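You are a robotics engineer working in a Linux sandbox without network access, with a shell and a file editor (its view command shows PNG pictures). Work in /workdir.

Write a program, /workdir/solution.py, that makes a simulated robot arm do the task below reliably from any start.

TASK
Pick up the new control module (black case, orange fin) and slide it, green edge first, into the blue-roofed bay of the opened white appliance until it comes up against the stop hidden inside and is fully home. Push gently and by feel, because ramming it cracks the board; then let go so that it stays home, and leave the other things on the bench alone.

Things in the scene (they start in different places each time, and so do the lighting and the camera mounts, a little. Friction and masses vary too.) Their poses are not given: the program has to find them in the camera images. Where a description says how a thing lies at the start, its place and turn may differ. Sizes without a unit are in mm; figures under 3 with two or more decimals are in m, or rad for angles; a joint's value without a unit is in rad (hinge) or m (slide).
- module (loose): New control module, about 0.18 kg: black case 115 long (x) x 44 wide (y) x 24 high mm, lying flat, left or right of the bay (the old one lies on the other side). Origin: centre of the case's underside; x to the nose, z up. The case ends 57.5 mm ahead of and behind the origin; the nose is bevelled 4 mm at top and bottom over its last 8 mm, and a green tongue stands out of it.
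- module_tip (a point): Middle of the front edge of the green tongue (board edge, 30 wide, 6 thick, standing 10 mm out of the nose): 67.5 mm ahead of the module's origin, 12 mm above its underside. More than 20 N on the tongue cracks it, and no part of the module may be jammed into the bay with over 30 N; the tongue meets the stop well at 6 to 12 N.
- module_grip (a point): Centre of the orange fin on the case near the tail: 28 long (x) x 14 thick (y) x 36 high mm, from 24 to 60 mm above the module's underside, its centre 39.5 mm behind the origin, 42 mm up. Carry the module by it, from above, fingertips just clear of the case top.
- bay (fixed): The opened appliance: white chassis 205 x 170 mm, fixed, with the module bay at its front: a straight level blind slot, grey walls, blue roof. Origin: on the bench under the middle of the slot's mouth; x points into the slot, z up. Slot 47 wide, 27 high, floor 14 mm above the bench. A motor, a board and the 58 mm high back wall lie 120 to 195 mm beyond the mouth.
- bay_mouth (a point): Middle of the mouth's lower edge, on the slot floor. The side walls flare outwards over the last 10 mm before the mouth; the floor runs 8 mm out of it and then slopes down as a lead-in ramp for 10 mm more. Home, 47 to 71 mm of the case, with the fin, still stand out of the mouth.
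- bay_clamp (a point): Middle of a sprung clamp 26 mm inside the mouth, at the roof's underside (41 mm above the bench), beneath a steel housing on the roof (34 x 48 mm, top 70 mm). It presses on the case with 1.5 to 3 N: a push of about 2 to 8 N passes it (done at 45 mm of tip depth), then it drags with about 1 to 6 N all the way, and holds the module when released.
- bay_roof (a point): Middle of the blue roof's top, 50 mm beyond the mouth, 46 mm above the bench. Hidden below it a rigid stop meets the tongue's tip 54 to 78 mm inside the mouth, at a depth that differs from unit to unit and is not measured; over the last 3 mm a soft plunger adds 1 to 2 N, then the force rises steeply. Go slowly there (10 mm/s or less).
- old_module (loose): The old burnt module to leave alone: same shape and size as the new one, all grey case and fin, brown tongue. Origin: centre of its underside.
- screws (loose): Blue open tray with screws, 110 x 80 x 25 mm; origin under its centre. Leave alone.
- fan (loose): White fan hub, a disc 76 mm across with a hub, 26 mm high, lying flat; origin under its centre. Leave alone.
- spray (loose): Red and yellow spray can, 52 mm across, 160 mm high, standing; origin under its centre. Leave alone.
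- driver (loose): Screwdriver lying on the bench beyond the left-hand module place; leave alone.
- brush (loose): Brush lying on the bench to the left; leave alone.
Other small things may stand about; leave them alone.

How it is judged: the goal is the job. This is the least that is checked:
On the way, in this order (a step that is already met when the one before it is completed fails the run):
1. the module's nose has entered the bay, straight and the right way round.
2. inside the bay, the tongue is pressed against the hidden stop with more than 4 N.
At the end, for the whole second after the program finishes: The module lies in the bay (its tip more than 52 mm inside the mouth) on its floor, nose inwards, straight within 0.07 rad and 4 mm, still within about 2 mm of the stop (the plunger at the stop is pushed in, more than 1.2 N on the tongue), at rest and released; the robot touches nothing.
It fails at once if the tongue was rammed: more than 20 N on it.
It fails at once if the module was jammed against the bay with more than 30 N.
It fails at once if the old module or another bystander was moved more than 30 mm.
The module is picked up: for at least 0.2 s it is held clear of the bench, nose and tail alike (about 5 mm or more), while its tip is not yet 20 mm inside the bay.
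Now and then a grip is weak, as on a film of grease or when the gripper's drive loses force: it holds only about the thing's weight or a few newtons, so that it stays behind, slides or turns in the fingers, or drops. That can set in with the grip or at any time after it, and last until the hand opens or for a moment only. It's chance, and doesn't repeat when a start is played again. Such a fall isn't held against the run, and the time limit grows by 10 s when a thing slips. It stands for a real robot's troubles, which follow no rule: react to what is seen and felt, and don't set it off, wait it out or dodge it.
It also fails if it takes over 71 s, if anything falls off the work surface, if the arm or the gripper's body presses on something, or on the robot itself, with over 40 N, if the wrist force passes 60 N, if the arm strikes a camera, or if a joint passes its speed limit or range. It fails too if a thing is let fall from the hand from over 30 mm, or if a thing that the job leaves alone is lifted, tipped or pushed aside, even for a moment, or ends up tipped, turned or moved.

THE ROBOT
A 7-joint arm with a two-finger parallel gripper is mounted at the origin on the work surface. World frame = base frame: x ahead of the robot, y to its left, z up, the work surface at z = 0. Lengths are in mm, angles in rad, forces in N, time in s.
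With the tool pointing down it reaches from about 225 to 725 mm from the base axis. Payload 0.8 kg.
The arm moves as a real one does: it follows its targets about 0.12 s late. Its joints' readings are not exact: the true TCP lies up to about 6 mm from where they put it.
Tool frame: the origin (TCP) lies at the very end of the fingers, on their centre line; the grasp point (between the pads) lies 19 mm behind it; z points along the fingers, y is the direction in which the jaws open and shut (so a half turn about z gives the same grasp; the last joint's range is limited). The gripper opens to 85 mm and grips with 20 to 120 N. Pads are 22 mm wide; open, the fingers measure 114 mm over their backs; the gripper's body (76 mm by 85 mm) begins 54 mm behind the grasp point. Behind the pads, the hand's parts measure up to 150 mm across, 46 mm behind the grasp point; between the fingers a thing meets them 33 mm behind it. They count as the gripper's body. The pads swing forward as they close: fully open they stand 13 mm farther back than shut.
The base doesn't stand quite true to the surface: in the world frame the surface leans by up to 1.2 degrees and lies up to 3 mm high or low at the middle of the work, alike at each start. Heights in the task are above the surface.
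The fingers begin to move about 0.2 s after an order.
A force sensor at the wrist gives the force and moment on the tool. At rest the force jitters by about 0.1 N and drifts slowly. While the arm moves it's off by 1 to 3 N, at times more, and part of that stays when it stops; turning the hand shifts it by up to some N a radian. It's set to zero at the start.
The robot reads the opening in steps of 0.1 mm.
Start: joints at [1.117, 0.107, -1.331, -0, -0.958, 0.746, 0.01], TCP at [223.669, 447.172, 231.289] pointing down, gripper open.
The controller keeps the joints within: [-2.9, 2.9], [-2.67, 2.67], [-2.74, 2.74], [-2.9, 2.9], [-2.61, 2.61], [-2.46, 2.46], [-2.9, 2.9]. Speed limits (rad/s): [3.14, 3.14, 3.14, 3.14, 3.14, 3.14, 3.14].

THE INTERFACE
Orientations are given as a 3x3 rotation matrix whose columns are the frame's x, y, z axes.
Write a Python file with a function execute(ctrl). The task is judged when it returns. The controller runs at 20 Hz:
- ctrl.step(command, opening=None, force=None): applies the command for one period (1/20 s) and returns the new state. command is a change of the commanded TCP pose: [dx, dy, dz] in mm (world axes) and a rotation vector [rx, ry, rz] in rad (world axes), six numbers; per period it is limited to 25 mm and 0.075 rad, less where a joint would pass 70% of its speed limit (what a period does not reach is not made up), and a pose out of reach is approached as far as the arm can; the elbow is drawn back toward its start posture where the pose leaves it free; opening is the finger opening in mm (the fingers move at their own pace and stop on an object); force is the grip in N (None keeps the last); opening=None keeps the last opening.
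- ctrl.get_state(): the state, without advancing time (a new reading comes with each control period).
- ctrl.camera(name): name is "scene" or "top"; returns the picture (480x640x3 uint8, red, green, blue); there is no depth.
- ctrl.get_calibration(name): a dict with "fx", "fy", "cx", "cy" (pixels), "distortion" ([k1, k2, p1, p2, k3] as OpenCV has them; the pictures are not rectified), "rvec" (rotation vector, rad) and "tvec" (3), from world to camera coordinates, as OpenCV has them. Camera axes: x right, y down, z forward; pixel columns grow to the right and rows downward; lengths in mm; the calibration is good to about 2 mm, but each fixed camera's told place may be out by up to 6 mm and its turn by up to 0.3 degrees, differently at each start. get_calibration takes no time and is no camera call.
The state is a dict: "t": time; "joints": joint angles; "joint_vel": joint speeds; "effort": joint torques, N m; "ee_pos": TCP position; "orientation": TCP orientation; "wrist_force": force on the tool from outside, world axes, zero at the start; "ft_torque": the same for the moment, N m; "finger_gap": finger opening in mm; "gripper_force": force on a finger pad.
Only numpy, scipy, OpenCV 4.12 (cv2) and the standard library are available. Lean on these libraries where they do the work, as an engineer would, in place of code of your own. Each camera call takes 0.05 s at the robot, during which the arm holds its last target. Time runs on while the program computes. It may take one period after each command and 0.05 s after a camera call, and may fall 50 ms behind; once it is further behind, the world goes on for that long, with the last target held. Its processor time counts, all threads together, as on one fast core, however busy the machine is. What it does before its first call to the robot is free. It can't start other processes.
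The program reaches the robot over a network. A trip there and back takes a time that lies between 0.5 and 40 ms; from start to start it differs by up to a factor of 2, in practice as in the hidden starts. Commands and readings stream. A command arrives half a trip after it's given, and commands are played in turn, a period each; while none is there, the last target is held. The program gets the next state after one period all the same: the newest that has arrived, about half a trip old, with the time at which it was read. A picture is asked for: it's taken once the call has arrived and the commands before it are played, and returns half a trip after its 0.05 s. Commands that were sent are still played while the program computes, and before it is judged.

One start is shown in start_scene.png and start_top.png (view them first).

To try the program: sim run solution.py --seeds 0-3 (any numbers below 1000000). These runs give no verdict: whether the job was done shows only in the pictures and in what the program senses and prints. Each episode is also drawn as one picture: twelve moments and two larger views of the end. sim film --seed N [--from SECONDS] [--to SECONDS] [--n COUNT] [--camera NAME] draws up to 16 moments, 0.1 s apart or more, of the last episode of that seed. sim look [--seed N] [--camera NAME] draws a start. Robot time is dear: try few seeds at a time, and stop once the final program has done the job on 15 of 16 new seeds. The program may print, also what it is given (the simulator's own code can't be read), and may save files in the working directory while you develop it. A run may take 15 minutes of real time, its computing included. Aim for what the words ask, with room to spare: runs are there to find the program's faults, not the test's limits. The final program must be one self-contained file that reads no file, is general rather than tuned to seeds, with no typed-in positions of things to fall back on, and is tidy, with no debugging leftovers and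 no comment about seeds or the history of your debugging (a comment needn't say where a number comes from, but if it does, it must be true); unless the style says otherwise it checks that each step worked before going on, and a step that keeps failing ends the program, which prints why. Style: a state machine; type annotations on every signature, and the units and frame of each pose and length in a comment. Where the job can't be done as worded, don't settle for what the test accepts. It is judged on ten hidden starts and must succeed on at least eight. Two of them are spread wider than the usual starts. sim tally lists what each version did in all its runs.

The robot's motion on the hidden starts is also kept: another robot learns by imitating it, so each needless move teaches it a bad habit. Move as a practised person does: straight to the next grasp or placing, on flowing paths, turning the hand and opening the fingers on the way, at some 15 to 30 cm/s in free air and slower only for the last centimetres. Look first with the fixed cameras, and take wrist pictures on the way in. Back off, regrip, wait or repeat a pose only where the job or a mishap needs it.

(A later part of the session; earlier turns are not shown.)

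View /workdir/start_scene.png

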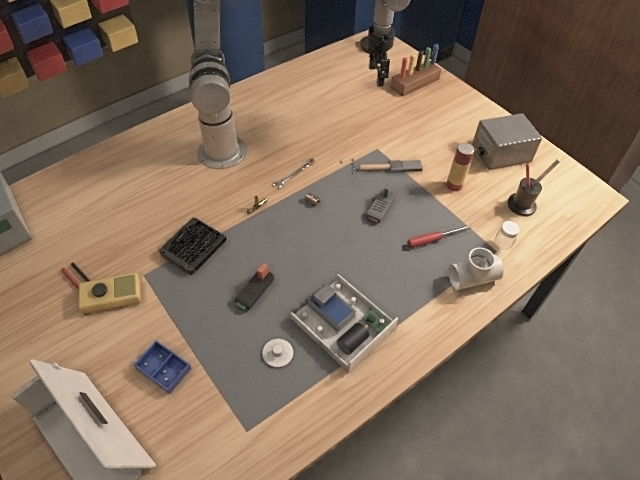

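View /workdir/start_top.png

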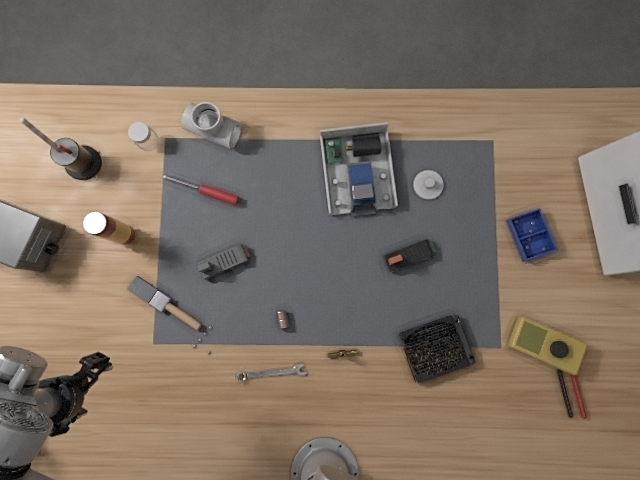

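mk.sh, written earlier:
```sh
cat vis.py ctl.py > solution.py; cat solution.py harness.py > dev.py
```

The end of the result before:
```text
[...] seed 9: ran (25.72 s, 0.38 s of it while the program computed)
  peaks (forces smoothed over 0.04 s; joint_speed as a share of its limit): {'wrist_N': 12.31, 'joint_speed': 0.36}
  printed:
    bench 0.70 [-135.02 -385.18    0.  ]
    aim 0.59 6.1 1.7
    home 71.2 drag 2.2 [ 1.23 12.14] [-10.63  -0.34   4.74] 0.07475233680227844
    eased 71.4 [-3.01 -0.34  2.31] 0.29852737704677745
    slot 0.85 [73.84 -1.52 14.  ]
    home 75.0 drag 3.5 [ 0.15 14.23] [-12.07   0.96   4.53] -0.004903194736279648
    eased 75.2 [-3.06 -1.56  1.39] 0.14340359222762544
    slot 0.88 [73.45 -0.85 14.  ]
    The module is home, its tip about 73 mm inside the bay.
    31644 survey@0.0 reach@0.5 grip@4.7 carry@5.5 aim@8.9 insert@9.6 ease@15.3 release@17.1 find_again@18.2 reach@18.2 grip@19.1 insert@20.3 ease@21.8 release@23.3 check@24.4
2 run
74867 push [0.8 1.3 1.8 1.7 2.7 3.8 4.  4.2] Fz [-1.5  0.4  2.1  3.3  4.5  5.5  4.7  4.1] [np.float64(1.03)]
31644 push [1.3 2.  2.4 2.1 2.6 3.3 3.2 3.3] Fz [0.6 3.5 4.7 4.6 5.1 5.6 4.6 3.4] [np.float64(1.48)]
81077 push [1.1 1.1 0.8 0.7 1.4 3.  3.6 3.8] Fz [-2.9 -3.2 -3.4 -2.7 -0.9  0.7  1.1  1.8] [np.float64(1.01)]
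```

```bash
cd /workdir; (cat dev.py; cat <<'E'

_rel=Job.release;_N=[0]
def _release(self):
    a=self.arm;_N[0]+=1
    if _N[0]>1: return _rel(self)
    def repush(label):
        a.squeeze=20.
        for o in np.arange(20,11,-1.):a.step(a.target,o)
        a.follow([a.target]*8,0.);a.squeeze=45.;a.follow([a.target]*4)
        d0=self.depth();self.insert();d1=self.depth();self.ease();print("##",label,"travel %.2f"%(d1-d0))
    def let(slow,wait):
        a.relax()
        if slow:
            a.squeeze=20.
            for o in np.arange(12,15,.1):a.step(a.target,o)
        a.follow([a.target]*int(wait*20),22.)
    let(0,.8);repush("fast, short wait")
    let(0,8);repush("fast, long wait")
    let(1,.8);repush("slow, short wait")
    return _rel(self)
Job.release=_release
E
) > devg.py; sim run devg.py --seeds 9 | grep -v drawn; python3 show.py 31644 release,ease 2 36 42 | cut -c1-120 | awk '$NF<44' | head -40
```

```text
seed 9: ran (45.42 s, 0.43 s of it while the program computed)
  peaks (forces smoothed over 0.04 s; joint_speed as a share of its limit): {'wrist_N': 12.98, 'joint_speed': 0.36}
  printed:
    bench 0.70 [-135.02 -385.18    0.  ]
    aim 0.59 6.1 1.2
    home 71.2 drag 2.2 [ 0.05 12.07] [-10.62   1.06   4.78] 0.09629903092298342
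    eased 71.4 [-3.13 -0.69  1.2 ] 0.2728058229380974
    home 72.2 drag 3.5 [ 0.44 12.86] [-11.69  -0.6    5.78] -0.010410942717042682
    eased 72.6 [-2.44  0.23 -2.54] 0.16411840927743138
    ## fast, short wait travel 0.92
    home 73.1 drag 3.5 [ 0.33 14.05] [-11.86  -0.65   5.68] 0.05220828204187722
    eased 73.4 [-3.68 -0.49  2.01] 0.26891846694722077
    ## fast, long wait travel 0.87
    home 79.1 drag 3.5 [ 0.43 16.61] [-11.57  -0.56   6.6 ] -0.003491554214868131
    eased 79.5 [-2.5  -0.02 -2.64] 0.1705057116232589
    ## slow, short wait travel 0.21
    slot 0.80 [70.89 -1.58 14.  ]
    The module is home, its tip about 71 mm inside the bay.
    31644 survey@0.0 reach@0.5 grip@4.7 carry@5.5 aim@8.9 insert@9.6 ease@15.2 release@16.9 insert@18.8 ease@20.6 insert@31.6 ease@33.3 insert@38.6 ease@41.0 check@44.0
1 run
ease 36.10 tip 73.4 0.4 15.1 cmd 73.4 0.4 15.1 yp -0.0 -0.7 F -4.8 -0.8 -0.1 M 0.01 0.973 0.05 g 13.3 43
ease 36.20 tip 73.4 0.4 15.1 cmd 73.4 0.4 15.1 yp -0.0 -0.7 F -4.6 -0.7 -0.4 M 0.02 0.976 0.04 g 13.6 33
ease 36.30 tip 73.3 0.4 15.0 cmd 73.4 0.4 15.1 yp -0.0 -0.7 F -4.5 -0.8 -0.5 M 0.02 0.977 0.05 g 13.7 22
ease 36.40 tip 73.4 0.4 15.0 cmd 73.4 0.4 15.1 yp -0.0 -0.7 F -4.7 -0.7 -0.4 M 0.02 0.921 0.04 g 13.8 11
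ease 36.50 tip 73.6 0.3 15.2 cmd 73.4 0.4 15.1 yp -0.1 -0.8 F -5.1 -0.7 0.0 M -0.00 0.811 0.03 g 14.0 3
ease 36.60 tip 80.0 0.3 18.2 cmd 73.4 0.4 15.1 yp -0.1 -1.7 F 0.1 -0.6 -0.9 M -0.02 -0.068 0.02 g 14.2 0
ease 36.70 tip 79.9 0.4 18.2 cmd 73.4 0.4 15.1 yp -0.1 -1.7 F -0.8 -0.3 -1.1 M -0.01 0.019 0.02 g 14.4 0
ease 36.80 tip 79.7 0.3 18.1 cmd 73.4 0.4 15.1 yp -0.1 -1.6 F -1.0 -0.6 -0.3 M -0.01 0.040 0.03 g 14.6 0
ease 36.90 tip 79.9 0.4 18.3 cmd 73.4 0.4 15.1 yp -0.1 -1.7 F -0.3 -0.4 -0.4 M -0.01 0.029 0.00 g 14.8 0
ease 37.00 tip 79.6 0.4 18.0 cmd 73.4 0.4 15.1 yp -0.1 -1.6 F -1.1 -0.6 -0.4 M -0.01 0.051 0.01 g 19.6 0
ease 37.10 tip 80.1 0.4 18.5 cmd 73.4 0.4 15.1 yp -0.1 -1.7 F -0.8 -0.3 0.0 M -0.00 0.021 0.02 g 22.0 0
ease 37.20 tip 79.6 0.4 17.9 cmd 73.4 0.4 15.1 yp -0.1 -1.6 F -1.1 -0.5 -0.4 M -0.00 0.043 0.02 g 22.0 0
ease 37.30 tip 80.1 0.4 18.5 cmd 73.4 0.4 15.1 yp -0.1 -1.7 F -0.4 -0.3 -0.0 M -0.00 0.010 0.02 g 22.0 0
ease 37.40 tip 79.3 0.4 17.7 cmd 73.4 0.4 15.1 yp -0.1 -1.6 F -0.8 -0.5 -0.5 M -0.01 0.040 0.02 g 22.0 0
ease 37.50 tip 79.5 0.4 17.9 cmd 73.4 0.4 15.1 yp -0.1 -1.6 F -0.5 -0.4 -0.3 M -0.00 0.027 0.02 g 22.0 0
ease 37.60 tip 79.2 0.4 17.6 cmd 73.4 0.4 15.1 yp -0.1 -1.6 F -0.7 -0.4 -0.6 M -0.01 0.036 0.01 g 22.0 0
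ease 37.70 tip 79.2 0.4 17.6 cmd 73.4 0.4 15.1 yp -0.1 -1.6 F -0.6 -0.4 -0.7 M -0.01 0.024 0.01 g 22.0 0
ease 37.80 tip 79.2 0.4 17.6 cmd 73.4 0.4 15.1 yp -0.1 -1.6 F -0.5 -0.4 -0.7 M -0.01 0.028 0.01 g 20.2 0
ease 37.90 tip 79.2 0.4 17.6 cmd 73.4 0.4 15.1 yp -0.1 -1.6 F -0.6 -0.4 -0.6 M -0.00 0.028 0.01 g 18.0 0
ease 38.00 tip 79.2 0.4 17.6 cmd 73.4 0.4 15.1 yp -0.1 -1.6 F -0.5 -0.5 -0.6 M -0.01 0.029 0.01 g 16.1 0
ease 38.10 tip 79.1 0.3 17.5 cmd 73.4 0.4 15.1 yp -0.1 -1.6 F -0.8 -0.9 -0.4 M -0.02 0.036 0.02 g 14.0 1
ease 38.20 tip 79.0 0.3 17.6 cmd 73.4 0.4 15.1 yp -0.1 -1.6 F -1.5 -0.7 1.4 M 0.07 0.085 -0.00 g 13.7 20
ease 38.30 tip 79.0 0.3 17.6 cmd 73.4 0.4 15.1 yp -0.1 -1.6 F -1.3 -0.6 -0.2 M 0.06 0.089 0.00 g 13.7 20
ease 38.40 tip 79.0 0.3 17.6 cmd 73.4 0.4 15.1 yp -0.1 -1.6 F -1.3 -0.7 0.2 M 0.06 0.092 0.01 g 13.7 20
```

```bash
cd /workdir; python3 - <<'E'
s=open("ctl.py").read()
def rep(a,b):
    global s
    assert a in s,a
    s=s.replace(a,b)
rep('''"""Ease the push, so that the arm won't spring, and rest the module on the floor, so that it won't creep."""
        for _ in range(round(2.0 / PERIOD)):
            force, _ = self.contact()
            excess = -force[0] - HOLD_FORCE  # N
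            if (excess < 1.2 and force[2] > RESTING[0] - 0.5) or self.grip_failing():''','''"""Ease the push, so that the arm won't spring far when it lets go, but keep the module on the stop."""
        for _ in range(round(1.5 / PERIOD)):
            excess = -self.contact()[0][0] - HOLD_FORCE  # N
            if excess < 1.5 or self.grip_failing():''')
rep("HOLD_FORCE = 3.0","HOLD_FORCE = 2.5")
rep('''        arm.relax()
        if arm.follow([arm.target] * 20''','''        if self.stop_depth is None:
            arm.relax()
        else:  # Let the grip fade: freed at once, the module rebounds from the stop.
            for opening in np.arange(max(arm.gap, FIN_THICKNESS - 1.5), FIN_THICKNESS + 0.25, 0.1):
                arm.step(arm.target, opening)
        if arm.follow([arm.target] * 20''')
rep('"""Hold the hand where it is, open the fingers and rise clear of the fin."""','"""Open the fingers and rise clear of the fin."""')
rep("FIN_GAP = ","FIN_THICKNESS = 14.0  # mm\nFIN_GAP = ")
rep("RESTING = (1.5, 3.5)","RESTING = (1.0, 3.0)")
open("ctl.py","w").write(s)
E
sed -i 's/"81077":("release",0)/"31644":("release",0)/' mk.sh; sh mk.sh; sim run devf.py --seeds 1,2,4,7,9 | grep -v drawn; python3 prof.py 31644; python3 show.py 31644 ease,release 2 0 17.6
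```

```text
seed 1: ran (21.01 s, 0.74 s of it while the program computed)
  peaks (forces smoothed over 0.04 s; joint_speed as a share of its limit): {'wrist_N': 19.99, 'joint_speed': 0.52}
  printed:
    bench 0.65 [-34.95 283.6    0.  ]
    INJECT carry 25
    5.6 s: the module slipped in the fingers.
    slot 0.34 [66.45  1.52 14.  ]
    bench 0.59 [-103.85  167.58    0.  ]
    aim 0.56 -4.8 2.3
    home 65.9 drag 4.9 [-0.29 14.49] [-13.37  -0.27   5.23] 0.10820975001351396
    eased 66.1 [-3.39 -1.25 -2.38] 0.13617803570309261
    slot 0.78 [61.91 -0.14 14.  ]
    The module is home, its tip about 62 mm inside the bay.
    18251 survey@0.0 reach@0.5 grip@3.3 carry@4.1 set_down@5.6 release@6.2 find_again@7.2 reach@7.5 grip@8.6 carry@9.4 aim@11.7 insert@12.4 ease@17.6 release@18.1 check@19.6
seed 2: ran (20.4 s, 0.4 s of it while the program computed)
  peaks (forces smoothed over 0.04 s; joint_speed as a share of its limit): {'wrist_N': 11.81, 'joint_speed': 0.24}
  printed:
    bench 0.70 [  81.01 -341.81    0.  ]
    aim 0.64 0.0 1.3
    INJECT insert 20
    9.2 s: the fingers slid on the fin.
    slot 0.80 [32.25 -2.86 19.05]
    home 71.6 drag 2.9 [-0.07 14.84] [-11.16   1.35   4.43] 0.24152907928984457
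    eased 71.7 [-3.69  1.48 -2.17] 0.08114343251243916
    slot 0.83 [68.8  -1.49 14.  ]
    The module is home, its tip about 69 mm inside the bay.
    03996 survey@0.0 reach@0.5 grip@4.2 carry@5.0 aim@7.2 insert@7.9 release@9.2 find_again@10.2 reach@10.3 grip@11.2 insert@12.7 ease@17.1 release@17.5 check@19.0
seed 4: ran (18.37 s, 0.46 s of it while the program computed)
  peaks (forces smoothed over 0.04 s; joint_speed as a share of its limit): {'wrist_N': 11.47, 'joint_speed': 0.32}
  printed:
    bench 0.56 [-129.95  332.93    0.  ]
    aim 0.56 -6.8 -4.1
    INJECT insert 33
    8.3 s: the fingers slid on the fin.
    slot 0.62 [47.37 -0.56 14.  ]
    home 70.9 drag 1.4 [ 0.03 14.14] [-10.41  -0.02   4.32] 0.043810179883915
    eased 71.3 [-3.65  0.85 -2.18] 0.24877537386665172
    slot 0.54 [68.02 -0.21 14.  ]
    The module is home, its tip about 68 mm inside the bay.
    74867 survey@0.0 reach@0.5 grip@3.0 carry@3.8 aim@5.9 insert@6.5 release@8.3 find_again@9.3 reach@9.4 grip@10.3 insert@11.5 ease@15.2 release@15.5 check@17.0
seed 7: ran (18.2 s, 0.49 s of it while the program computed)
  peaks (forces smoothed over 0.04 s; joint_speed as a share of its limit): {'wrist_N': 11.05, 'joint_speed': 0.41}
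  printed:
    bench 0.56 [ 97.06 141.03   0.  ]
    aim 0.53 -4.7 -2.3
    INJECT insert 52
    9.5 s: the fingers slid on the fin.
    slot 0.65 [57.06 -1.59 14.  ]
    home 63.3 drag 2.3 [-0.08 14.6 ] [-10.95   0.8    1.58] 0.06184999703412575
    eased 63.4 [-3.26  0.42 -2.64] 0.08071084237432813
    slot 0.60 [63.   -1.58 14.  ]
    The module is home, its tip about 63 mm inside the bay.
    86376 survey@0.0 reach@0.5 grip@3.0 carry@3.8 aim@6.0 insert@6.6 release@9.5 find_again@10.5 reach@10.6 grip@11.5 insert@12.6 ease@14.5 release@15.3 check@16.8
seed 9: ran (23.92 s, 0.33 s of it while the program computed)
  peaks (forces smoothed over 0.04 s; joint_speed as a share of its limit): {'wrist_N': 12.49, 'joint_speed': 0.36}
  printed:
    bench 0.70 [-135.02 -385.18    0.  ]
    aim 0.60 6.0 0.8
    home 71.2 drag 2.2 [-0.06 12.2 ] [-10.32  -0.19   4.29] 0.1265453597458892
    eased 71.5 [-3.95 -0.15 -2.41] 0.20200815655635518
    slot 0.86 [74.24 -1.5  14.  ]
    home 75.0 drag 3.5 [-0.4  14.07] [-11.64  -0.06   4.43] 0.05761161812469817
    eased 75.4 [-3.86 -0.19 -3.89] 0.16527372084656744
    slot 0.85 [74.19 -1.59 14.  ]
    The module is home, its tip about 74 mm inside the bay.
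    31644 survey@0.0 reach@0.5 grip@4.7 carry@5.5 aim@8.8 insert@9.5 ease@15.2 release@15.5 find_again@17.0 reach@17.1 grip@18.0 insert@19.2 ease@20.7 release@21.1 check@22.6
5 run
31644 push [1.2 1.9 2.2 2.1 2.3 3.3 3.4 3.3] Fz [0.5 2.7 3.7 3.7 4.1 5.1 4.3 3.2] [np.float64(1.12)]
ease 15.21 tip 71.2 -0.0 12.2 cmd 82.2 -0.0 18.2 yp 0.0 0.8 F -11.6 -0.6 1.6 M 0.10 1.991 0.07 g 13.3 47
ease 15.31 tip 71.3 -0.1 12.4 cmd 78.6 0.0 18.6 yp 0.0 0.7 F -10.0 -0.4 -1.0 M 0.08 1.905 0.08 g 13.3 46
ease 15.41 tip 71.6 -0.0 13.2 cmd 75.2 0.0 18.4 yp 0.0 0.2 F -6.2 -0.5 -5.6 M 0.03 1.512 0.07 g 13.3 46
ease 15.51 tip 71.5 -0.0 13.4 cmd 73.4 0.0 16.5 yp 0.0 0.0 F -4.8 -0.6 -5.2 M 0.03 1.179 0.06 g 13.3 46
rele 15.61 tip 71.5 -0.0 13.4 cmd 72.9 -0.0 15.7 yp 0.0 0.1 F -4.4 -0.6 -5.3 M 0.02 1.134 0.06 g 13.3 46
rele 15.71 tip 71.5 -0.0 13.3 cmd 72.9 -0.0 15.7 yp 0.0 0.1 F -4.1 -0.6 -5.3 M 0.02 1.086 0.06 g 13.3 46
rele 15.81 tip 71.5 -0.0 13.4 cmd 72.9 -0.0 15.7 yp 0.0 0.0 F -4.0 -0.5 -5.8 M 0.03 1.057 0.06 g 13.5 39
rele 15.91 tip 72.0 -0.1 14.2 cmd 72.9 -0.0 15.7 yp -0.0 -0.0 F -4.6 -0.9 -4.7 M 0.05 0.957 0.05 g 13.7 19
rele 16.01 tip 73.0 -0.1 16.0 cmd 72.9 -0.0 15.7 yp -0.0 -0.2 F -5.9 -0.7 -2.1 M 0.05 1.005 0.06 g 13.9 9
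rele 16.11 tip 76.4 -0.2 18.0 cmd 72.9 -0.0 15.7 yp -0.1 -0.7 F -1.6 0.1 -2.5 M 0.00 0.185 0.03 g 14.0 1
rele 16.21 tip 81.3 -0.3 22.2 cmd 72.9 -0.0 15.7 yp -0.1 -1.3 F -0.6 -0.7 0.3 M -0.01 0.003 0.02 g 14.2 0
rele 16.31 tip 79.5 -0.3 20.7 cmd 72.9 -0.0 15.7 yp -0.1 -1.1 F -1.0 -0.5 -0.7 M -0.01 0.037 0.02 g 26.3 0
rele 16.41 tip 78.7 -0.3 21.0 cmd 72.9 -0.0 15.9 yp -0.1 -1.0 F -0.7 -0.4 0.1 M -0.00 0.017 0.02 g 41.3 0
rele 16.51 tip 76.6 -0.3 19.9 cmd 72.9 -0.0 19.1 yp -0.0 -0.6 F -0.8 -0.8 -0.6 M -0.01 0.009 0.03 g 45.9 0
rele 16.61 tip 71.1 -0.2 20.2 cmd 72.9 -0.0 29.7 yp -0.0 0.1 F -0.9 -0.4 -1.9 M -0.00 0.036 0.02 g 45.9 0
rele 16.71 tip 70.3 -0.4 33.1 cmd 72.8 -0.0 49.2 yp -0.0 0.3 F -0.6 -0.7 -2.0 M -0.00 0.014 0.03 g 45.9 0
rele 16.81 tip 73.3 -0.6 57.5 cmd 72.8 -0.0 72.1 yp -0.0 -0.1 F -0.3 -0.7 -0.6 M 0.01 0.009 0.01 g 45.9 0
rele 16.91 tip 75.8 -0.9 80.8 cmd 72.8 -0.0 86.1 yp -0.1 -0.5 F -1.1 -0.8 0.6 M -0.02 -0.006 0.02 g 45.9 0
rele 17.01 tip 75.7 -0.6 90.7 cmd 72.8 -0.0 89.0 yp -0.0 -0.5 F -0.4 -0.9 0.6 M 0.00 -0.003 0.02 g 45.9 0
```

```bash
cd /workdir; python3 show.py 18251 all 1 5.4 6.7; python3 show.py 18251 all 1 8.3 9.7;python3 show.py 18251 all 4 12.3 17.6
```

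```text
carr 5.42 tip -93.8 204.6 56.9 cmd -94.1 200.0 52.6 yp 108.5 0.1 F 0.5 -0.9 -2.7 M 0.03 0.040 -0.01 g 13.3 45
carr 5.47 tip -92.1 201.1 56.9 cmd -92.2 196.0 52.6 yp 104.8 0.1 F 0.8 -0.8 -1.7 M 0.02 0.049 -0.02 g 13.3 45
carr 5.52 tip -90.2 197.2 56.9 cmd -90.1 191.7 52.5 yp 101.1 0.1 F 1.0 -1.0 -0.9 M 0.02 0.043 -0.02 g 13.3 45
carr 5.57 tip -88.2 193.0 56.9 cmd -87.9 186.9 52.3 yp 97.4 0.1 F 0.5 -2.5 -1.1 M 0.02 0.047 -0.02 g 13.3 45
carr 5.62 tip -85.9 188.4 57.1 cmd -85.6 181.8 52.2 yp 93.6 0.1 F 1.6 -0.4 -0.4 M 0.04 -0.012 -0.01 g 14.5 0
set_ 5.67 tip -83.2 183.2 57.5 cmd -83.2 176.4 52.0 yp 89.9 0.1 F 0.1 -0.8 -0.4 M 0.02 0.000 -0.01 g 14.6 0
set_ 5.72 tip -82.2 178.1 57.7 cmd -83.2 176.4 51.9 yp 87.2 0.1 F -0.1 1.1 -0.8 M 0.10 0.074 -0.00 g 14.6 0
set_ 5.77 tip -81.3 175.2 57.6 cmd -83.2 176.4 51.3 yp 85.8 0.1 F -0.5 0.0 -0.0 M 0.06 0.093 -0.01 g 14.6 0
set_ 5.82 tip -80.2 175.3 57.0 cmd -83.2 176.4 50.0 yp 85.3 0.1 F 0.6 -0.5 -0.1 M 0.01 0.004 -0.01 g 14.6 0
set_ 5.87 tip -80.2 175.8 55.7 cmd -83.2 176.4 47.8 yp 85.0 0.1 F 1.0 -0.8 0.1 M -0.01 -0.030 -0.00 g 14.6 0
set_ 5.92 tip -80.9 175.5 53.5 cmd -83.2 176.4 44.9 yp 84.9 0.1 F 1.1 0.2 0.4 M 0.05 -0.003 -0.00 g 14.6 0
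set_ 5.97 tip -80.9 175.3 50.0 cmd -83.2 176.4 41.5 yp 84.9 0.1 F 0.3 0.1 0.2 M 0.00 0.026 -0.01 g 14.6 0
set_ 6.02 tip -81.5 175.9 45.7 cmd -83.2 176.4 38.0 yp 84.9 0.0 F 1.2 -0.9 -0.1 M 0.01 -0.005 -0.01 g 14.6 0
set_ 6.07 tip -82.5 176.1 41.1 cmd -83.2 176.4 34.5 yp 84.9 0.0 F 0.4 -0.8 0.5 M 0.02 -0.016 -0.01 g 14.6 0
set_ 6.12 tip -83.1 175.9 36.7 cmd -83.2 176.4 31.0 yp 84.8 0.0 F 0.7 -0.4 -0.3 M 0.02 0.014 -0.01 g 14.6 0
set_ 6.17 tip -83.2 176.0 32.7 cmd -83.2 176.4 27.5 yp 84.8 0.0 F 0.2 -0.4 -0.0 M 0.01 0.005 -0.01 g 14.6 0
set_ 6.22 tip -83.1 176.2 31.0 cmd -83.2 176.4 24.1 yp 84.9 0.0 F 1.9 3.6 5.8 M 0.52 -0.146 0.00 g 14.6 2
rele 6.27 tip -81.9 175.8 30.7 cmd -83.2 176.4 20.6 yp 84.9 0.1 F 1.4 4.9 17.5 M 0.94 -0.146 0.01 g 14.6 8
rele 6.32 tip -81.9 175.9 30.7 cmd -83.1 176.2 31.0 yp 84.9 0.1 F 1.2 4.9 18.2 M 0.77 -0.053 0.01 g 14.6 9
rele 6.37 tip -82.0 175.9 30.8 cmd -83.1 176.2 31.0 yp 84.9 0.1 F 0.8 2.7 10.7 M 0.47 -0.008 0.01 g 14.6 6
rele 6.42 tip -82.1 175.9 30.9 cmd -83.1 176.2 31.0 yp 84.9 0.1 F 0.8 1.5 7.2 M 0.26 -0.012 0.01 g 14.6 4
rele 6.47 tip -82.1 175.9 30.9 cmd -83.1 176.2 31.0 yp 84.9 0.1 F 0.7 1.0 6.3 M 0.18 0.032 0.00 g 14.6 3
rele 6.52 tip -83.8 176.0 30.8 cmd -83.1 176.2 31.0 yp 84.9 0.0 F 0.4 2.9 8.5 M 0.56 0.025 0.01 g 19.3 4
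rele 6.57 tip -85.0 176.2 30.6 cmd -83.1 176.2 31.0 yp 84.9 0.0 F 1.1 2.5 6.0 M 0.47 0.007 0.01 g 26.7 3
rele 6.62 tip -83.9 176.2 29.9 cmd -83.1 176.2 31.0 yp 84.9 0.0 F 0.8 -0.5 1.3 M 0.06 0.017 -0.00 g 34.1 1
rele 6.67 tip -84.3 176.4 29.3 cmd -83.1 176.2 31.2 yp 84.9 0.0 F 0.7 -0.4 0.1 M 0.01 -0.009 -0.01 g 41.6 0
reac 8.33 tip -104.9 168.4 20.4 cmd -103.9 167.6 12.4 yp 108.8 -0.1 F 0.8 -0.6 -0.8 M 0.02 -0.010 -0.02 g 45.9 0
reac 8.38 tip -104.8 168.4 14.4 cmd -103.9 167.6 7.9 yp 108.9 -0.1 F 1.0 -0.9 -0.2 M 0.01 -0.009 -0.02 g 45.9 0
reac 8.43 tip -104.3 168.3 9.9 cmd -103.9 167.6 4.5 yp 109.0 -0.1 F 0.7 -1.2 -0.6 M 0.01 -0.000 -0.01 g 45.9 0
reac 8.48 tip -103.9 168.3 6.4 cmd -103.8 167.6 2.2 yp 109.0 -0.0 F 0.7 -1.5 -0.5 M -0.00 -0.008 -0.02 g 45.9 0
reac 8.53 tip -103.8 168.2 3.8 cmd -103.8 167.6 0.8 yp 109.0 -0.0 F 1.1 -0.8 -0.5 M 0.01 -0.004 -0.01 g 45.9 0
reac 8.58 tip -103.9 168.1 2.0 cmd -103.8 167.6 0.2 yp 109.0 -0.0 F 0.9 -1.1 -0.6 M 0.01 -0.008 -0.01 g 45.9 0
reac 8.63 tip -103.8 168.0 1.1 cmd -103.8 167.6 0.0 yp 109.0 -0.0 F 1.1 -0.9 -0.1 M 0.01 -0.016 -0.02 g 45.9 0
grip 8.68 tip -103.5 167.8 0.9 cmd -103.8 167.6 0.0 yp 108.9 0.0 F 0.8 -0.9 -0.2 M 0.02 -0.004 -0.01 g 45.9 0
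grip 8.73 tip -103.2 167.7 0.9 cmd -103.8 167.6 0.0 yp 108.9 0.0 F 0.7 -1.1 -0.1 M 0.00 -0.011 -0.02 g 45.9 0
grip 8.78 tip -103.1 167.7 0.9 cmd -103.8 167.6 0.0 yp 108.9 0.0 F 0.9 -1.2 0.0 M 0.01 -0.004 -0.02 g 45.9 0
grip 8.83 tip -103.1 167.6 0.8 cmd -103.8 167.6 0.0 yp 108.9 0.0 F 0.9 -1.0 0.1 M 0.01 -0.003 -0.01 g 45.9 0
grip 8.88 tip -103.3 167.6 0.7 cmd -103.8 167.6 0.0 yp 108.9 0.0 F 0.9 -0.8 -0.0 M 0.01 -0.016 -0.02 g 41.3 0
grip 8.93 tip -103.3 167.6 0.6 cmd -103.8 167.6 0.0 yp 108.9 0.0 F 1.0 -0.8 -0.1 M 0.01 -0.007 -0.01 g 34.4 0
grip 8.98 tip -103.4 167.6 0.4 cmd -103.8 167.6 0.0 yp 108.9 0.0 F 1.0 -1.0 -0.2 M -0.00 -0.005 -0.01 g 27.5 0
grip 9.03 tip -103.6 167.6 0.3 cmd -103.8 167.6 0.0 yp 108.9 0.0 F 0.7 -0.9 -0.2 M 0.01 -0.004 -0.01 g 23.7 0
grip 9.08 tip -103.6 167.6 0.2 cmd -103.8 167.6 0.0 yp 108.9 0.0 F 0.6 -1.0 -0.1 M 0.01 -0.009 -0.02 g 21.2 0
grip 9.13 tip -103.6 167.6 0.2 cmd -103.8 167.6 0.0 yp 108.9 0.0 F 0.7 -0.9 -0.0 M 0.02 -0.006 -0.02 g 18.7 0
grip 9.18 tip -103.3 167.6 0.2 cmd -103.8 167.6 0.0 yp 108.9 0.0 F 0.6 -1.6 -0.0 M -0.03 0.001 -0.01 g 16.2 0
grip 9.23 tip -103.2 167.8 0.3 cmd -103.8 167.6 0.0 yp 108.9 0.0 F 1.4 -2.0 -0.3 M -0.03 -0.061 -0.01 g 13.9 10
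grip 9.28 tip -103.4 167.6 0.3 cmd -103.8 167.6 0.0 yp 108.9 0.0 F 1.2 -1.3 1.3 M 0.03 -0.074 -0.01 g 13.7 23
grip 9.33 tip -103.3 167.6 0.3 cmd -103.8 167.6 0.0 yp 108.9 0.0 F 1.1 -1.2 1.4 M 0.05 -0.047 -0.03 g 13.5 35
grip 9.38 tip -103.3 167.5 0.3 cmd -103.8 167.6 0.0 yp 108.9 0.0 F 1.0 -1.0 1.7 M 0.08 -0.031 -0.02 g 13.3 47
grip 9.43 tip -103.3 167.6 0.4 cmd -103.8 167.6 0.0 yp 108.9 0.0 F 1.1 -1.2 1.0 M 0.03 -0.053 -0.01 g 13.3 46
carr 9.48 tip -103.3 167.6 0.4 cmd -103.8 167.6 0.0 yp 108.9 0.0 F 0.9 -1.1 1.3 M 0.06 -0.033 -0.02 g 13.3 46
carr 9.53 tip -103.3 167.6 0.4 cmd -103.8 167.6 0.2 yp 108.9 0.0 F 1.0 -1.1 1.2 M 0.04 -0.052 -0.01 g 13.3 46
carr 9.58 tip -103.3 167.6 0.4 cmd -103.9 167.6 1.2 yp 108.9 0.0 F 1.0 -1.1 1.3 M 0.05 -0.033 -0.01 g 13.3 46
carr 9.63 tip -103.3 167.6 0.4 cmd -103.9 167.6 3.6 yp 108.9 0.0 F 0.7 -1.5 0.7 M -0.04 -0.001 -0.01 g 13.3 46
carr 9.68 tip -104.6 167.7 0.6 cmd -104.0 167.5 8.0 yp 108.9 -0.0 F -0.3 -2.4 -2.0 M -0.12 0.110 -0.02 g 13.3 46
aim 12.34 tip -13.4 0.6 16.6 cmd -10.3 0.2 15.7 yp -0.0 0.0 F -0.6 -0.2 -1.8 M -0.01 0.069 0.00 g 13.3 46
inse 12.54 tip -5.2 0.1 14.3 cmd -3.0 0.0 14.8 yp 0.0 0.0 F -1.0 0.3 -1.5 M 0.00 0.053 -0.01 g 13.3 46
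inse 12.74 tip 1.1 0.0 14.8 cmd 2.9 0.0 14.7 yp 0.0 -0.0 F -1.3 0.0 -1.2 M -0.00 0.066 0.00 g 13.3 46
inse 12.94 tip 6.8 -0.0 14.8 cmd 8.8 0.0 14.7 yp -0.0 -0.0 F -0.7 0.4 -1.4 M -0.00 0.071 0.01 g 13.3 46
inse 13.14 tip 12.7 0.1 14.4 cmd 14.8 -0.0 14.7 yp -0.0 0.0 F -0.9 0.5 -1.4 M 0.01 0.074 -0.00 g 13.3 46
inse 13.34 tip 18.7 0.1 14.6 cmd 20.7 -0.0 14.7 yp 0.0 0.0 F -0.7 -0.0 -1.7 M 0.00 0.078 -0.00 g 13.3 46
inse 13.54 tip 24.7 0.1 14.4 cmd 26.8 0.0 14.8 yp 0.0 0.0 F -1.0 0.3 -1.6 M 0.00 0.065 0.00 g 13.3 46
inse 13.74 tip 30.7 -0.0 14.7 cmd 32.8 -0.0 14.8 yp 0.0 -0.0 F -0.8 0.1 -1.5 M 0.01 0.063 0.00 g 13.3 46
inse 13.94 tip 36.7 0.0 14.5 cmd 38.7 -0.0 14.7 yp -0.0 0.0 F -1.0 0.3 -2.0 M 0.00 0.071 -0.00 g 13.3 46
inse 14.14 tip 39.7 0.2 13.6 cmd 44.1 -0.0 14.8 yp 0.0 0.4 F -3.3 0.3 -1.2 M 0.05 0.614 0.02 g 13.3 46
inse 14.34 tip 45.0 -0.1 14.0 cmd 47.8 -0.0 15.7 yp 0.0 0.0 F -2.5 0.2 -3.8 M 0.03 0.516 0.01 g 13.3 46
inse 14.54 tip 48.2 -0.1 14.2 cmd 49.6 0.0 14.9 yp 0.0 -0.1 F -1.7 0.7 -4.6 M 0.07 0.471 0.02 g 13.3 46
inse 14.74 tip 50.6 -0.1 14.1 cmd 51.4 -0.0 14.1 yp 0.0 -0.1 F -1.9 0.2 -3.8 M 0.06 0.468 0.02 g 13.3 46
inse 14.94 tip 52.5 -0.1 14.1 cmd 53.2 -0.0 13.8 yp 0.0 -0.1 F -2.6 0.6 -3.1 M 0.09 0.511 0.03 g 13.3 46
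inse 15.14 tip 54.5 -0.1 14.2 cmd 55.0 -0.0 13.7 yp 0.0 -0.2 F -2.7 0.0 -1.9 M 0.10 0.537 0.02 g 13.3 46
inse 15.34 tip 56.3 -0.1 14.2 cmd 56.8 0.0 13.6 yp 0.0 -0.2 F -2.9 0.3 -1.3 M 0.12 0.576 0.03 g 13.3 46
inse 15.54 tip 58.2 -0.1 14.3 cmd 58.6 0.0 13.7 yp 0.0 -0.2 F -3.3 0.4 -0.0 M 0.14 0.623 0.04 g 13.3 46
inse 15.74 tip 59.4 -0.1 14.2 cmd 60.5 -0.0 14.0 yp 0.0 -0.2 F -4.5 0.6 1.4 M 0.14 0.774 0.04 g 13.3 46
inse 15.94 tip 60.4 -0.1 14.2 cmd 62.4 -0.0 14.7 yp -0.0 -0.2 F -5.4 0.3 2.0 M 0.13 1.003 0.03 g 13.3 47
inse 16.14 tip 62.3 -0.1 14.4 cmd 64.2 0.0 15.2 yp -0.0 -0.3 F -5.9 -0.1 2.2 M 0.08 1.201 0.02 g 13.3 47
inse 16.34 tip 62.3 -0.0 14.1 cmd 66.1 0.0 15.8 yp -0.0 -0.1 F -8.0 -0.1 2.9 M 0.05 1.432 0.04 g 13.3 47
inse 16.54 tip 62.3 -0.1 14.0 cmd 67.9 0.0 16.7 yp -0.0 0.0 F -9.3 -0.0 2.8 M 0.04 1.663 0.05 g 13.3 47
inse 16.74 tip 62.3 -0.0 13.8 cmd 69.8 -0.0 17.5 yp -0.0 0.2 F -10.5 -0.1 3.2 M -0.02 1.897 0.06 g 13.3 47
inse 16.94 tip 65.9 -0.2 14.8 cmd 71.5 0.0 17.1 yp -0.1 -0.2 F -9.0 -0.1 1.4 M -0.01 1.489 0.02 g 13.3 45
inse 17.14 tip 65.8 -0.3 14.5 cmd 73.5 -0.0 18.3 yp -0.1 0.2 F -11.6 -0.5 3.8 M -0.11 1.857 0.03 g 13.3 45
inse 17.34 tip 65.8 -0.3 14.6 cmd 75.3 -0.0 19.2 yp -0.1 0.2 F -12.1 -0.4 2.5 M -0.07 2.048 0.04 g 13.3 45
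inse 17.54 tip 65.9 -0.3 14.5 cmd 77.2 -0.0 20.0 yp -0.1 0.3 F -13.6 -0.2 3.7 M -0.10 2.320 0.05 g 13.3 45
```

```bash
cd /workdir; python3 show.py 18251 all 1 16.7 17.0; python3 - <<'E'
import pickle,glob,numpy as np
for f in glob.glob("data/r*.pkl"):
    L=pickle.load(open(f,"rb"))["L"];o=[]
    for n,k in(("reach",10),("carry",16),("aim",12)):
        i=[s["name"] for s in L].index(n);j=i
        while L[j]["name"]==n:j+=1
        F=np.array([s["wrist_force"] for s in L[i-1:j]]);o+=[np.linalg.norm(F-F[0],axis=1).max(),max(np.linalg.norm(F[-m:]-F[-m],axis=1).max() for m in range(k,min(k+4,len(F))))]
    print(f,np.round(o,1))
s=open("ctl.py").read()
def rep(a,b):
    global s
    assert a in s,a
    s=s.replace(a,b)
rep("70.0, 15.0)","40.0, 15.0)")
rep('''        if not self.arm.follow(path, stop=self.grip_failing):
            return self.mishap("the module slipped in the fingers", State.SET_DOWN)
''','''        if not (self.move_held(path[:-16], 12.0) and self.move_held(path[-16:], 6.0)):
            return self.mishap("the module slipped in the fingers or touched something", State.SET_DOWN)
''')
rep('''            binding = arm.guard(10.0)
            arm.follow(timed(curve(arm.target, level), SLIDE_SPEED), stop=lambda: binding() or self.grip_failing())
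''','''            self.move_held(timed(curve(arm.target, level), SLIDE_SPEED), 10.0)
''')
rep("    def hand_for(",'''    def move_held(self, path: Sequence[Pose], limit: float) -> bool:
        """Move with the module in hand. False if the grip failed or the force changed by over `limit` (N)."""
        touched = self.arm.guard(limit)
        return self.arm.follow(path, stop=lambda: touched() or self.grip_failing())

    def hand_for(''')
rep('''            excess = -self.contact()[0][0] - HOLD_FORCE  # N
            if excess < 1.5 or self.grip_failing():
                break
            self.slide(min(-4.5 * excess, SEAT_SPEED))
''','''            force, _ = self.contact()
            excess = -force[0] - HOLD_FORCE  # N
            if (excess < 1.5 and force[2] > RESTING[0]) or self.grip_failing():
                break
            speed = min(-4.5 * excess, SEAT_SPEED)  # mm/s
            self.slide(speed, sinking=1.0 - 0.25 * min(speed, 0))  # the hand rises as the arm unbends
''')
rep('''"""Ease the push, so that the arm won't spring far when it lets go, but keep the module on the stop."""''','''"""Ease the push and rest the module on the floor, still on the stop, so that letting go won't jolt it."""''')
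rep('''def slide(self, speed: float) -> None:
        """Move the module along the slot at `speed` (mm/s) for a period, yielding sideways, up and in pitch."""''','''def slide(self, speed: float, sinking: float = 0.0) -> None:
        """Move the module inwards and down (mm/s, bay axes) for a period, yielding sideways, up and in pitch."""''')
rep("0.7 * beyond(force[2], *support)])  # mm/s","0.7 * beyond(force[2], *support) - sinking])")
rep("HOLD_FORCE = 2.5","HOLD_FORCE = 3.0")
open("ctl.py","w").write(s)
E
sh mk.sh; (cat dev.py fault.py; cat <<'E'
_PLAN={"31644":("release",0)}
_f0=_fault;_G={"n":0}
def _fault(s,o,f):
    k="%05d"%(int(abs(s.c.get_calibration("top")["tvec"][0])*1e6)%100000)
    if k=="31644":return _f0(s,o,f)
    if s.name=="carry" and _G["n"]<99:
        _G["n"]+=1
        if _G["n"]==1:
            # turn the module in the fingers: regrip it with the hand pitched nose-up
            a=s.job.arm;ang={"03996":.07,"86376":.25}[k];ax=(BENCH@a.target)[:3,1]
            for i in range(8):s.c.step(np.zeros(6),20,20)
            for i in range(16):s.c.step(np.r_[0,0,0,-ax*ang/12*(i<12)])
            for i in range(10):s.c.step(np.zeros(6),0,45 if i>6 else 20)
            for i in range(16):s.c.step(np.r_[0,0,ang*110/16,ax*ang/16])
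            _G["dz"]=ang*110
        if _G["n"]==20:
            for i in range(6):s.c.step(np.r_[0,0,-_G["dz"]/6,0,0,0])
    return o,f
E
) > devg.py; sim run devg.py --seeds 2,7,9 | grep -v drawn; python3 prof.py 31644; python3 show.py 31644 ease,release 2 0 17.2
```

```text
inse 16.74 tip 62.3 -0.0 13.8 cmd 69.8 -0.0 17.5 yp -0.0 0.2 F -10.5 -0.1 3.2 M -0.02 1.897 0.06 g 13.3 47
inse 16.79 tip 62.3 -0.0 13.8 cmd 70.3 -0.0 17.7 yp 0.0 0.2 F -11.0 -0.3 3.0 M -0.02 1.956 0.06 g 13.3 47
inse 16.84 tip 66.0 -0.4 15.0 cmd 70.7 0.0 17.9 yp -0.0 -0.3 F -6.6 -0.4 -0.9 M 0.02 1.230 0.10 g 13.3 44
inse 16.89 tip 65.9 -0.2 14.9 cmd 71.2 -0.0 18.2 yp -0.1 -0.2 F -7.9 -0.3 0.5 M -0.14 1.354 -0.03 g 13.3 45
inse 16.94 tip 65.9 -0.2 14.8 cmd 71.5 0.0 17.1 yp -0.1 -0.2 F -9.0 -0.1 1.4 M -0.01 1.489 0.02 g 13.3 45
inse 16.99 tip 65.8 -0.3 14.5 cmd 72.0 0.0 16.9 yp -0.1 0.0 F -10.8 -0.7 3.8 M -0.10 1.689 0.01 g 13.3 45
seed 2: ran (20.28 s, 0.35 s of it while the program computed)
  peaks (forces smoothed over 0.04 s; joint_speed as a share of its limit): {'wrist_N': 14.28, 'joint_speed': 0.24}
  printed:
    bench 0.70 [  81.01 -341.81    0.  ]
    aim 0.61 3.2 -0.1
    home 72.5 drag 5.0 [-0.38 19.2 ] [-13.52   1.13   3.02] -0.38123731297340635
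    eased 73.1 [-3.47  0.6  -5.57] 0.12983503733370227
    slot 0.77 [69.72 -1.52 14.  ]
    The module is home, its tip about 70 mm inside the bay.
    03996 survey@0.0 reach@0.5 grip@4.2 carry@5.0 aim@10.0 insert@10.6 ease@17.2 release@17.5 check@18.9
seed 7: ran (22.01 s, 0.74 s of it while the program computed)
  peaks (forces smoothed over 0.04 s; joint_speed as a share of its limit): {'wrist_N': 19.44, 'joint_speed': 0.41}
  printed:
    bench 0.56 [ 97.06 141.03   0.  ]
    aim 0.49 -9.5 -8.2
    9.3 s: the module sags in the fingers.
    9.5 s: the module is stuck in the slot.
    slot 0.72 [-18.01  -0.3    2.98]
    bench 0.61 [-20.8   0.8   0. ]
    aim 0.55 -0.9 5.3
    home 61.1 drag 1.5 [-0.14 14.42] [-10.41   0.91   3.97] 0.10885689060142423
    eased 61.5 [-3.68  0.98 -4.09] 0.24140227250711
    slot 0.59 [62.01 -1.57 14.  ]
    The module is home, its tip about 62 mm inside the bay.
    86376 survey@0.0 reach@0.5 grip@3.0 carry@3.8 aim@8.8 back_out@9.3 release@9.5 find_again@10.5 reach@10.8 grip@11.8 carry@12.6 aim@13.7 insert@14.4 ease@18.9 release@19.2 check@20.6
seed 9: ran (23.94 s, 0.45 s of it while the program computed)
  peaks (forces smoothed over 0.04 s; joint_speed as a share of its limit): {'wrist_N': 12.26, 'joint_speed': 0.36}
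  printed:
    bench 0.70 [-135.02 -385.18    0.  ]
    aim 0.60 6.1 1.6
    home 71.2 drag 2.0 [ 1.23 12.12] [-10.31  -0.18   4.32] 0.125285815984856
    eased 71.5 [-3.89 -0.17 -3.17] 0.27125270608121765
    slot 0.85 [74.24 -1.6  14.  ]
    home 75.3 drag 3.5 [ 0.08 14.24] [-11.51   0.98   4.09] 0.07819849670168422
    eased 75.7 [-3.82  0.46 -4.18] 0.13626745797084305
    slot 0.93 [73.75 -1.59 14.  ]
    The module is home, its tip about 74 mm inside the bay.
    31644 survey@0.0 reach@0.5 grip@4.7 carry@5.5 aim@9.0 insert@9.6 ease@15.3 release@15.6 find_again@17.0 reach@17.1 grip@18.0 insert@19.1 ease@20.7 release@21.0 check@22.5
3 run
31644 push [1.2 1.8 2.2 2.  2.3 3.3 3.2 3. ] Fz [0.3 2.9 4.1 4.3 4.7 5.4 4.3 3.2] [np.float64(1.49)]
ease 15.32 tip 71.2 1.2 12.1 cmd 82.3 1.1 18.1 yp 0.0 0.9 F -11.9 -0.7 1.5 M 0.05 1.988 0.06 g 13.3 47
ease 15.43 tip 71.3 1.2 12.4 cmd 78.7 1.1 18.6 yp 0.1 0.8 F -10.2 -0.5 -0.7 M 0.06 1.911 0.06 g 13.3 46
ease 15.53 tip 71.5 1.2 13.1 cmd 75.3 1.1 18.4 yp 0.1 0.3 F -6.2 -1.0 -4.7 M -0.01 1.468 0.06 g 13.3 46
rele 15.62 tip 71.5 1.3 13.4 cmd 73.4 1.1 16.5 yp 0.0 0.1 F -4.4 -0.8 -5.7 M -0.01 1.182 0.05 g 13.3 46
rele 15.72 tip 71.5 1.3 13.3 cmd 73.4 1.1 16.5 yp 0.0 0.1 F -4.2 -0.8 -5.6 M -0.02 1.138 0.04 g 13.3 46
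rele 15.82 tip 71.5 1.3 13.7 cmd 73.4 1.1 16.5 yp 0.0 0.1 F -4.2 -0.6 -6.0 M -0.02 1.168 0.04 g 13.3 46
rele 15.93 tip 71.9 1.2 14.6 cmd 73.4 1.1 16.5 yp 0.0 -0.0 F -5.0 -0.7 -5.3 M 0.01 1.098 0.04 g 13.7 25
rele 16.02 tip 73.2 1.2 16.5 cmd 73.4 1.1 16.5 yp 0.0 -0.2 F -5.7 -0.9 -2.9 M 0.03 1.052 0.06 g 13.8 14
rele 16.12 tip 73.6 1.2 17.2 cmd 73.4 1.1 16.5 yp 0.0 -0.3 F -6.1 -0.4 -1.4 M 0.03 0.984 0.04 g 13.9 4
rele 16.23 tip 81.2 1.1 21.5 cmd 73.4 1.1 16.5 yp -0.0 -1.4 F 0.7 -0.4 -0.6 M -0.01 -0.114 0.01 g 14.1 0
rele 16.32 tip 80.8 1.1 21.9 cmd 73.4 1.1 16.5 yp -0.0 -1.3 F -0.6 -0.7 -0.1 M -0.00 -0.003 0.02 g 18.9 0
rele 16.43 tip 78.0 1.1 20.6 cmd 73.4 1.1 16.5 yp -0.0 -0.9 F -1.4 -0.5 0.0 M -0.00 0.067 0.02 g 33.7 0
rele 16.52 tip 78.0 1.1 21.0 cmd 73.4 1.1 17.6 yp -0.0 -0.9 F -0.3 -0.6 -0.2 M 0.00 -0.013 0.02 g 45.8 0
rele 16.62 tip 73.7 1.1 19.2 cmd 73.4 1.1 24.0 yp -0.0 -0.3 F -0.5 -0.3 -1.3 M -0.01 -0.008 0.01 g 45.9 0
rele 16.73 tip 70.4 1.0 25.4 cmd 73.4 1.1 39.2 yp -0.0 0.2 F -1.6 -0.7 -1.9 M 0.00 0.042 0.02 g 45.9 0
rele 16.82 tip 72.6 0.8 45.6 cmd 73.3 1.1 61.7 yp -0.0 -0.0 F -0.3 -0.4 -1.2 M -0.01 -0.003 0.01 g 45.9 0
rele 16.93 tip 75.2 0.9 70.7 cmd 73.3 1.1 81.1 yp -0.0 -0.3 F -1.0 -0.8 -0.6 M -0.00 0.007 0.01 g 45.9 0
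rele 17.02 tip 76.9 0.9 88.0 cmd 73.3 1.1 88.5 yp -0.0 -0.6 F -0.4 -1.2 0.8 M -0.01 -0.015 0.02 g 45.9 0
Traceback (most recent call last):
  File "<stdin>", line 7, in <module>
IndexError: index 0 is out of bounds for axis 0 with size 0
```

```bash
cd /workdir; python3 show.py 86376 all 1 8.5 9.9; python3 - <<'E'
import pickle,glob,numpy as np
for f in glob.glob("data/r*.pkl"):
    L=pickle.load(open(f,"rb"))["L"];o=[]
    for n,k in(("reach",10),("carry",16),("aim",10)):
        i=[s["name"] for s in L].index(n);j=i
        while L[j]["name"]==n:j+=1
        F=np.array([s["wrist_force"] for s in L[max(0,i-1):j]]);o+=[np.linalg.norm(F-F[0],axis=1).max(),max([np.linalg.norm(F[-m:]-F[-m],axis=1).max() for m in range(k,min(k+4,len(F)))]+[0])]
    print(f,np.round(o,1))
E
```

```text
carr 8.50 tip -33.7 6.1 39.1 cmd -31.4 1.2 32.3 yp 0.9 -0.3 F 0.1 -1.1 -1.3 M -0.08 0.013 -0.01 g 13.3 49
carr 8.55 tip -31.3 3.4 35.3 cmd -29.3 0.4 30.3 yp 0.5 -0.3 F 0.6 -0.8 -1.9 M -0.05 -0.042 -0.01 g 13.3 49
carr 8.60 tip -31.2 1.5 31.1 cmd -28.0 0.1 29.0 yp 0.2 0.0 F -0.1 -0.9 -2.4 M -0.07 0.076 -0.01 g 13.3 49
carr 8.65 tip -30.8 0.5 28.5 cmd -27.3 0.0 28.3 yp 0.1 0.2 F -0.4 -0.8 -2.7 M -0.06 0.121 -0.01 g 13.3 49
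carr 8.70 tip -29.4 0.6 27.6 cmd -27.0 0.0 28.0 yp 0.1 0.2 F 0.1 -0.9 -2.8 M -0.03 0.066 -0.01 g 13.3 49
carr 8.75 tip -27.9 0.9 27.8 cmd -27.0 0.0 28.0 yp 0.1 0.0 F 0.1 -0.7 -2.2 M -0.01 0.044 -0.01 g 13.3 49
aim 8.87 tip -36.6 -7.5 28.2 cmd -36.5 -8.2 28.0 yp 0.1 -0.0 F -0.2 -0.5 -2.4 M -0.03 0.076 -0.01 g 13.3 49
aim 8.92 tip -36.5 -7.5 28.1 cmd -34.0 -8.1 27.7 yp 0.1 0.0 F -1.1 -0.8 -2.3 M -0.03 0.175 -0.01 g 13.3 49
aim 8.97 tip -34.7 -7.3 27.9 cmd -31.4 -7.6 27.0 yp 0.1 -0.0 F -0.7 -0.2 -2.0 M -0.03 0.135 0.00 g 13.3 49
aim 9.02 tip -31.6 -7.0 27.5 cmd -28.9 -6.9 25.9 yp 0.0 -0.1 F -0.3 -0.4 -1.8 M -0.03 0.065 -0.01 g 13.3 49
aim 9.07 tip -28.7 -6.5 26.8 cmd -26.4 -6.1 24.6 yp 0.0 -0.2 F -0.4 -0.7 -2.1 M -0.04 0.065 -0.00 g 13.3 49
aim 9.12 tip -26.3 -5.9 25.4 cmd -23.8 -5.1 23.0 yp 0.0 -0.1 F -0.0 -0.9 -2.4 M -0.03 0.067 -0.01 g 13.3 49
aim 9.17 tip -24.3 -5.1 23.5 cmd -21.3 -4.1 21.4 yp 0.0 -0.0 F 0.3 -0.7 -2.5 M -0.02 0.083 -0.00 g 13.3 49
aim 9.22 tip -22.1 -4.4 21.6 cmd -18.7 -3.1 19.7 yp 0.0 0.0 F -0.1 -0.9 -2.8 M -0.03 0.084 -0.01 g 13.3 49
aim 9.27 tip -19.7 -3.6 19.8 cmd -16.2 -2.1 18.1 yp 0.0 0.0 F -1.0 -0.9 -0.1 M -0.04 0.029 -0.01 g 13.3 49
aim 9.32 tip -18.5 -3.3 19.3 cmd -13.6 -1.3 16.8 yp -0.1 0.3 F -6.2 -1.9 9.4 M -0.20 0.649 -0.08 g 13.3 50
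back 9.37 tip -18.7 -3.1 18.6 cmd -11.1 -0.6 15.7 yp -0.1 0.7 F -11.0 -2.9 15.7 M -0.31 1.158 -0.10 g 13.3 51
back 9.42 tip -19.2 -3.1 17.8 cmd -18.5 -3.3 19.3 yp -0.1 0.9 F -11.1 -1.7 16.8 M -0.17 1.179 -0.08 g 13.3 52
back 9.47 tip -18.6 -3.1 18.8 cmd -18.6 -3.3 19.3 yp -0.1 0.6 F -4.9 -1.5 2.6 M -0.15 0.872 -0.06 g 13.3 49
rele 9.52 tip -18.8 -3.2 18.8 cmd -18.9 -3.3 19.3 yp -0.1 0.5 F -3.5 -1.0 1.0 M 0.00 0.493 -0.01 g 13.3 49
rele 9.57 tip -18.7 -3.1 19.0 cmd -18.6 -3.1 18.8 yp -0.1 0.5 F -3.0 -0.7 -0.1 M -0.08 0.588 -0.02 g 13.3 49
rele 9.62 tip -18.9 -3.2 18.7 cmd -18.6 -3.1 18.8 yp -0.1 0.6 F -3.5 -0.4 2.5 M 0.02 0.420 0.01 g 13.3 49
rele 9.67 tip -18.8 -3.2 18.7 cmd -18.6 -3.1 18.8 yp -0.1 0.6 F -3.2 -0.8 2.1 M -0.03 0.482 -0.02 g 13.3 49
rele 9.72 tip -18.8 -3.2 18.7 cmd -18.6 -3.1 18.8 yp -0.1 0.7 F -3.2 -0.9 2.1 M 0.00 0.436 -0.01 g 13.3 49
rele 9.77 tip -17.2 -2.9 19.0 cmd -18.6 -3.1 18.8 yp -0.1 0.4 F 1.0 -0.7 -0.9 M -0.02 -0.078 -0.01 g 18.0 0
rele 9.82 tip -16.8 -3.0 19.5 cmd -18.6 -3.1 18.8 yp -0.1 0.4 F 0.2 -1.2 0.1 M -0.06 -0.020 -0.01 g 25.4 0
rele 9.87 tip -17.0 -2.8 19.5 cmd -18.6 -3.1 18.8 yp -0.1 0.4 F -0.5 -0.6 0.3 M -0.02 0.043 -0.01 g 32.8 0
data/r31644.pkl [2.4 3.2 5.4 2.2 1.  1.2]
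data/r82928.pkl [2.8 2.7 5.3 2.7 0.9 1.2]
data/r03996.pkl [2.1 2.9 5.2 2.7 0.8 0.9]
data/r04245.pkl [2.7 1.6 4.2 1.7 0.9 1.3]
data/r86376.pkl [ 3.3  2.4  6.7  3.  13.2 13.3]
data/r81077.pkl [2.2 3.2 3.5 2.1 0.9 0.8]
data/r17068.pkl [2.2 2.4 6.3 2.2 1.  1.4]
data/r18251.pkl [2.8 2.6 4.2 2.6 1.1 1.4]
data/r49990.pkl [2.4 2.1 5.5 3.5 1.2 1.6]
data/r74867.pkl [2.1 2.  5.5 1.9 0.9 1.2]
data/r08523.pkl [2.2 1.8 5.5 2.2 1.4 1.2]
data/r45661.pkl [2.4 2.5 6.5 2.5 1.3 1.3]
```

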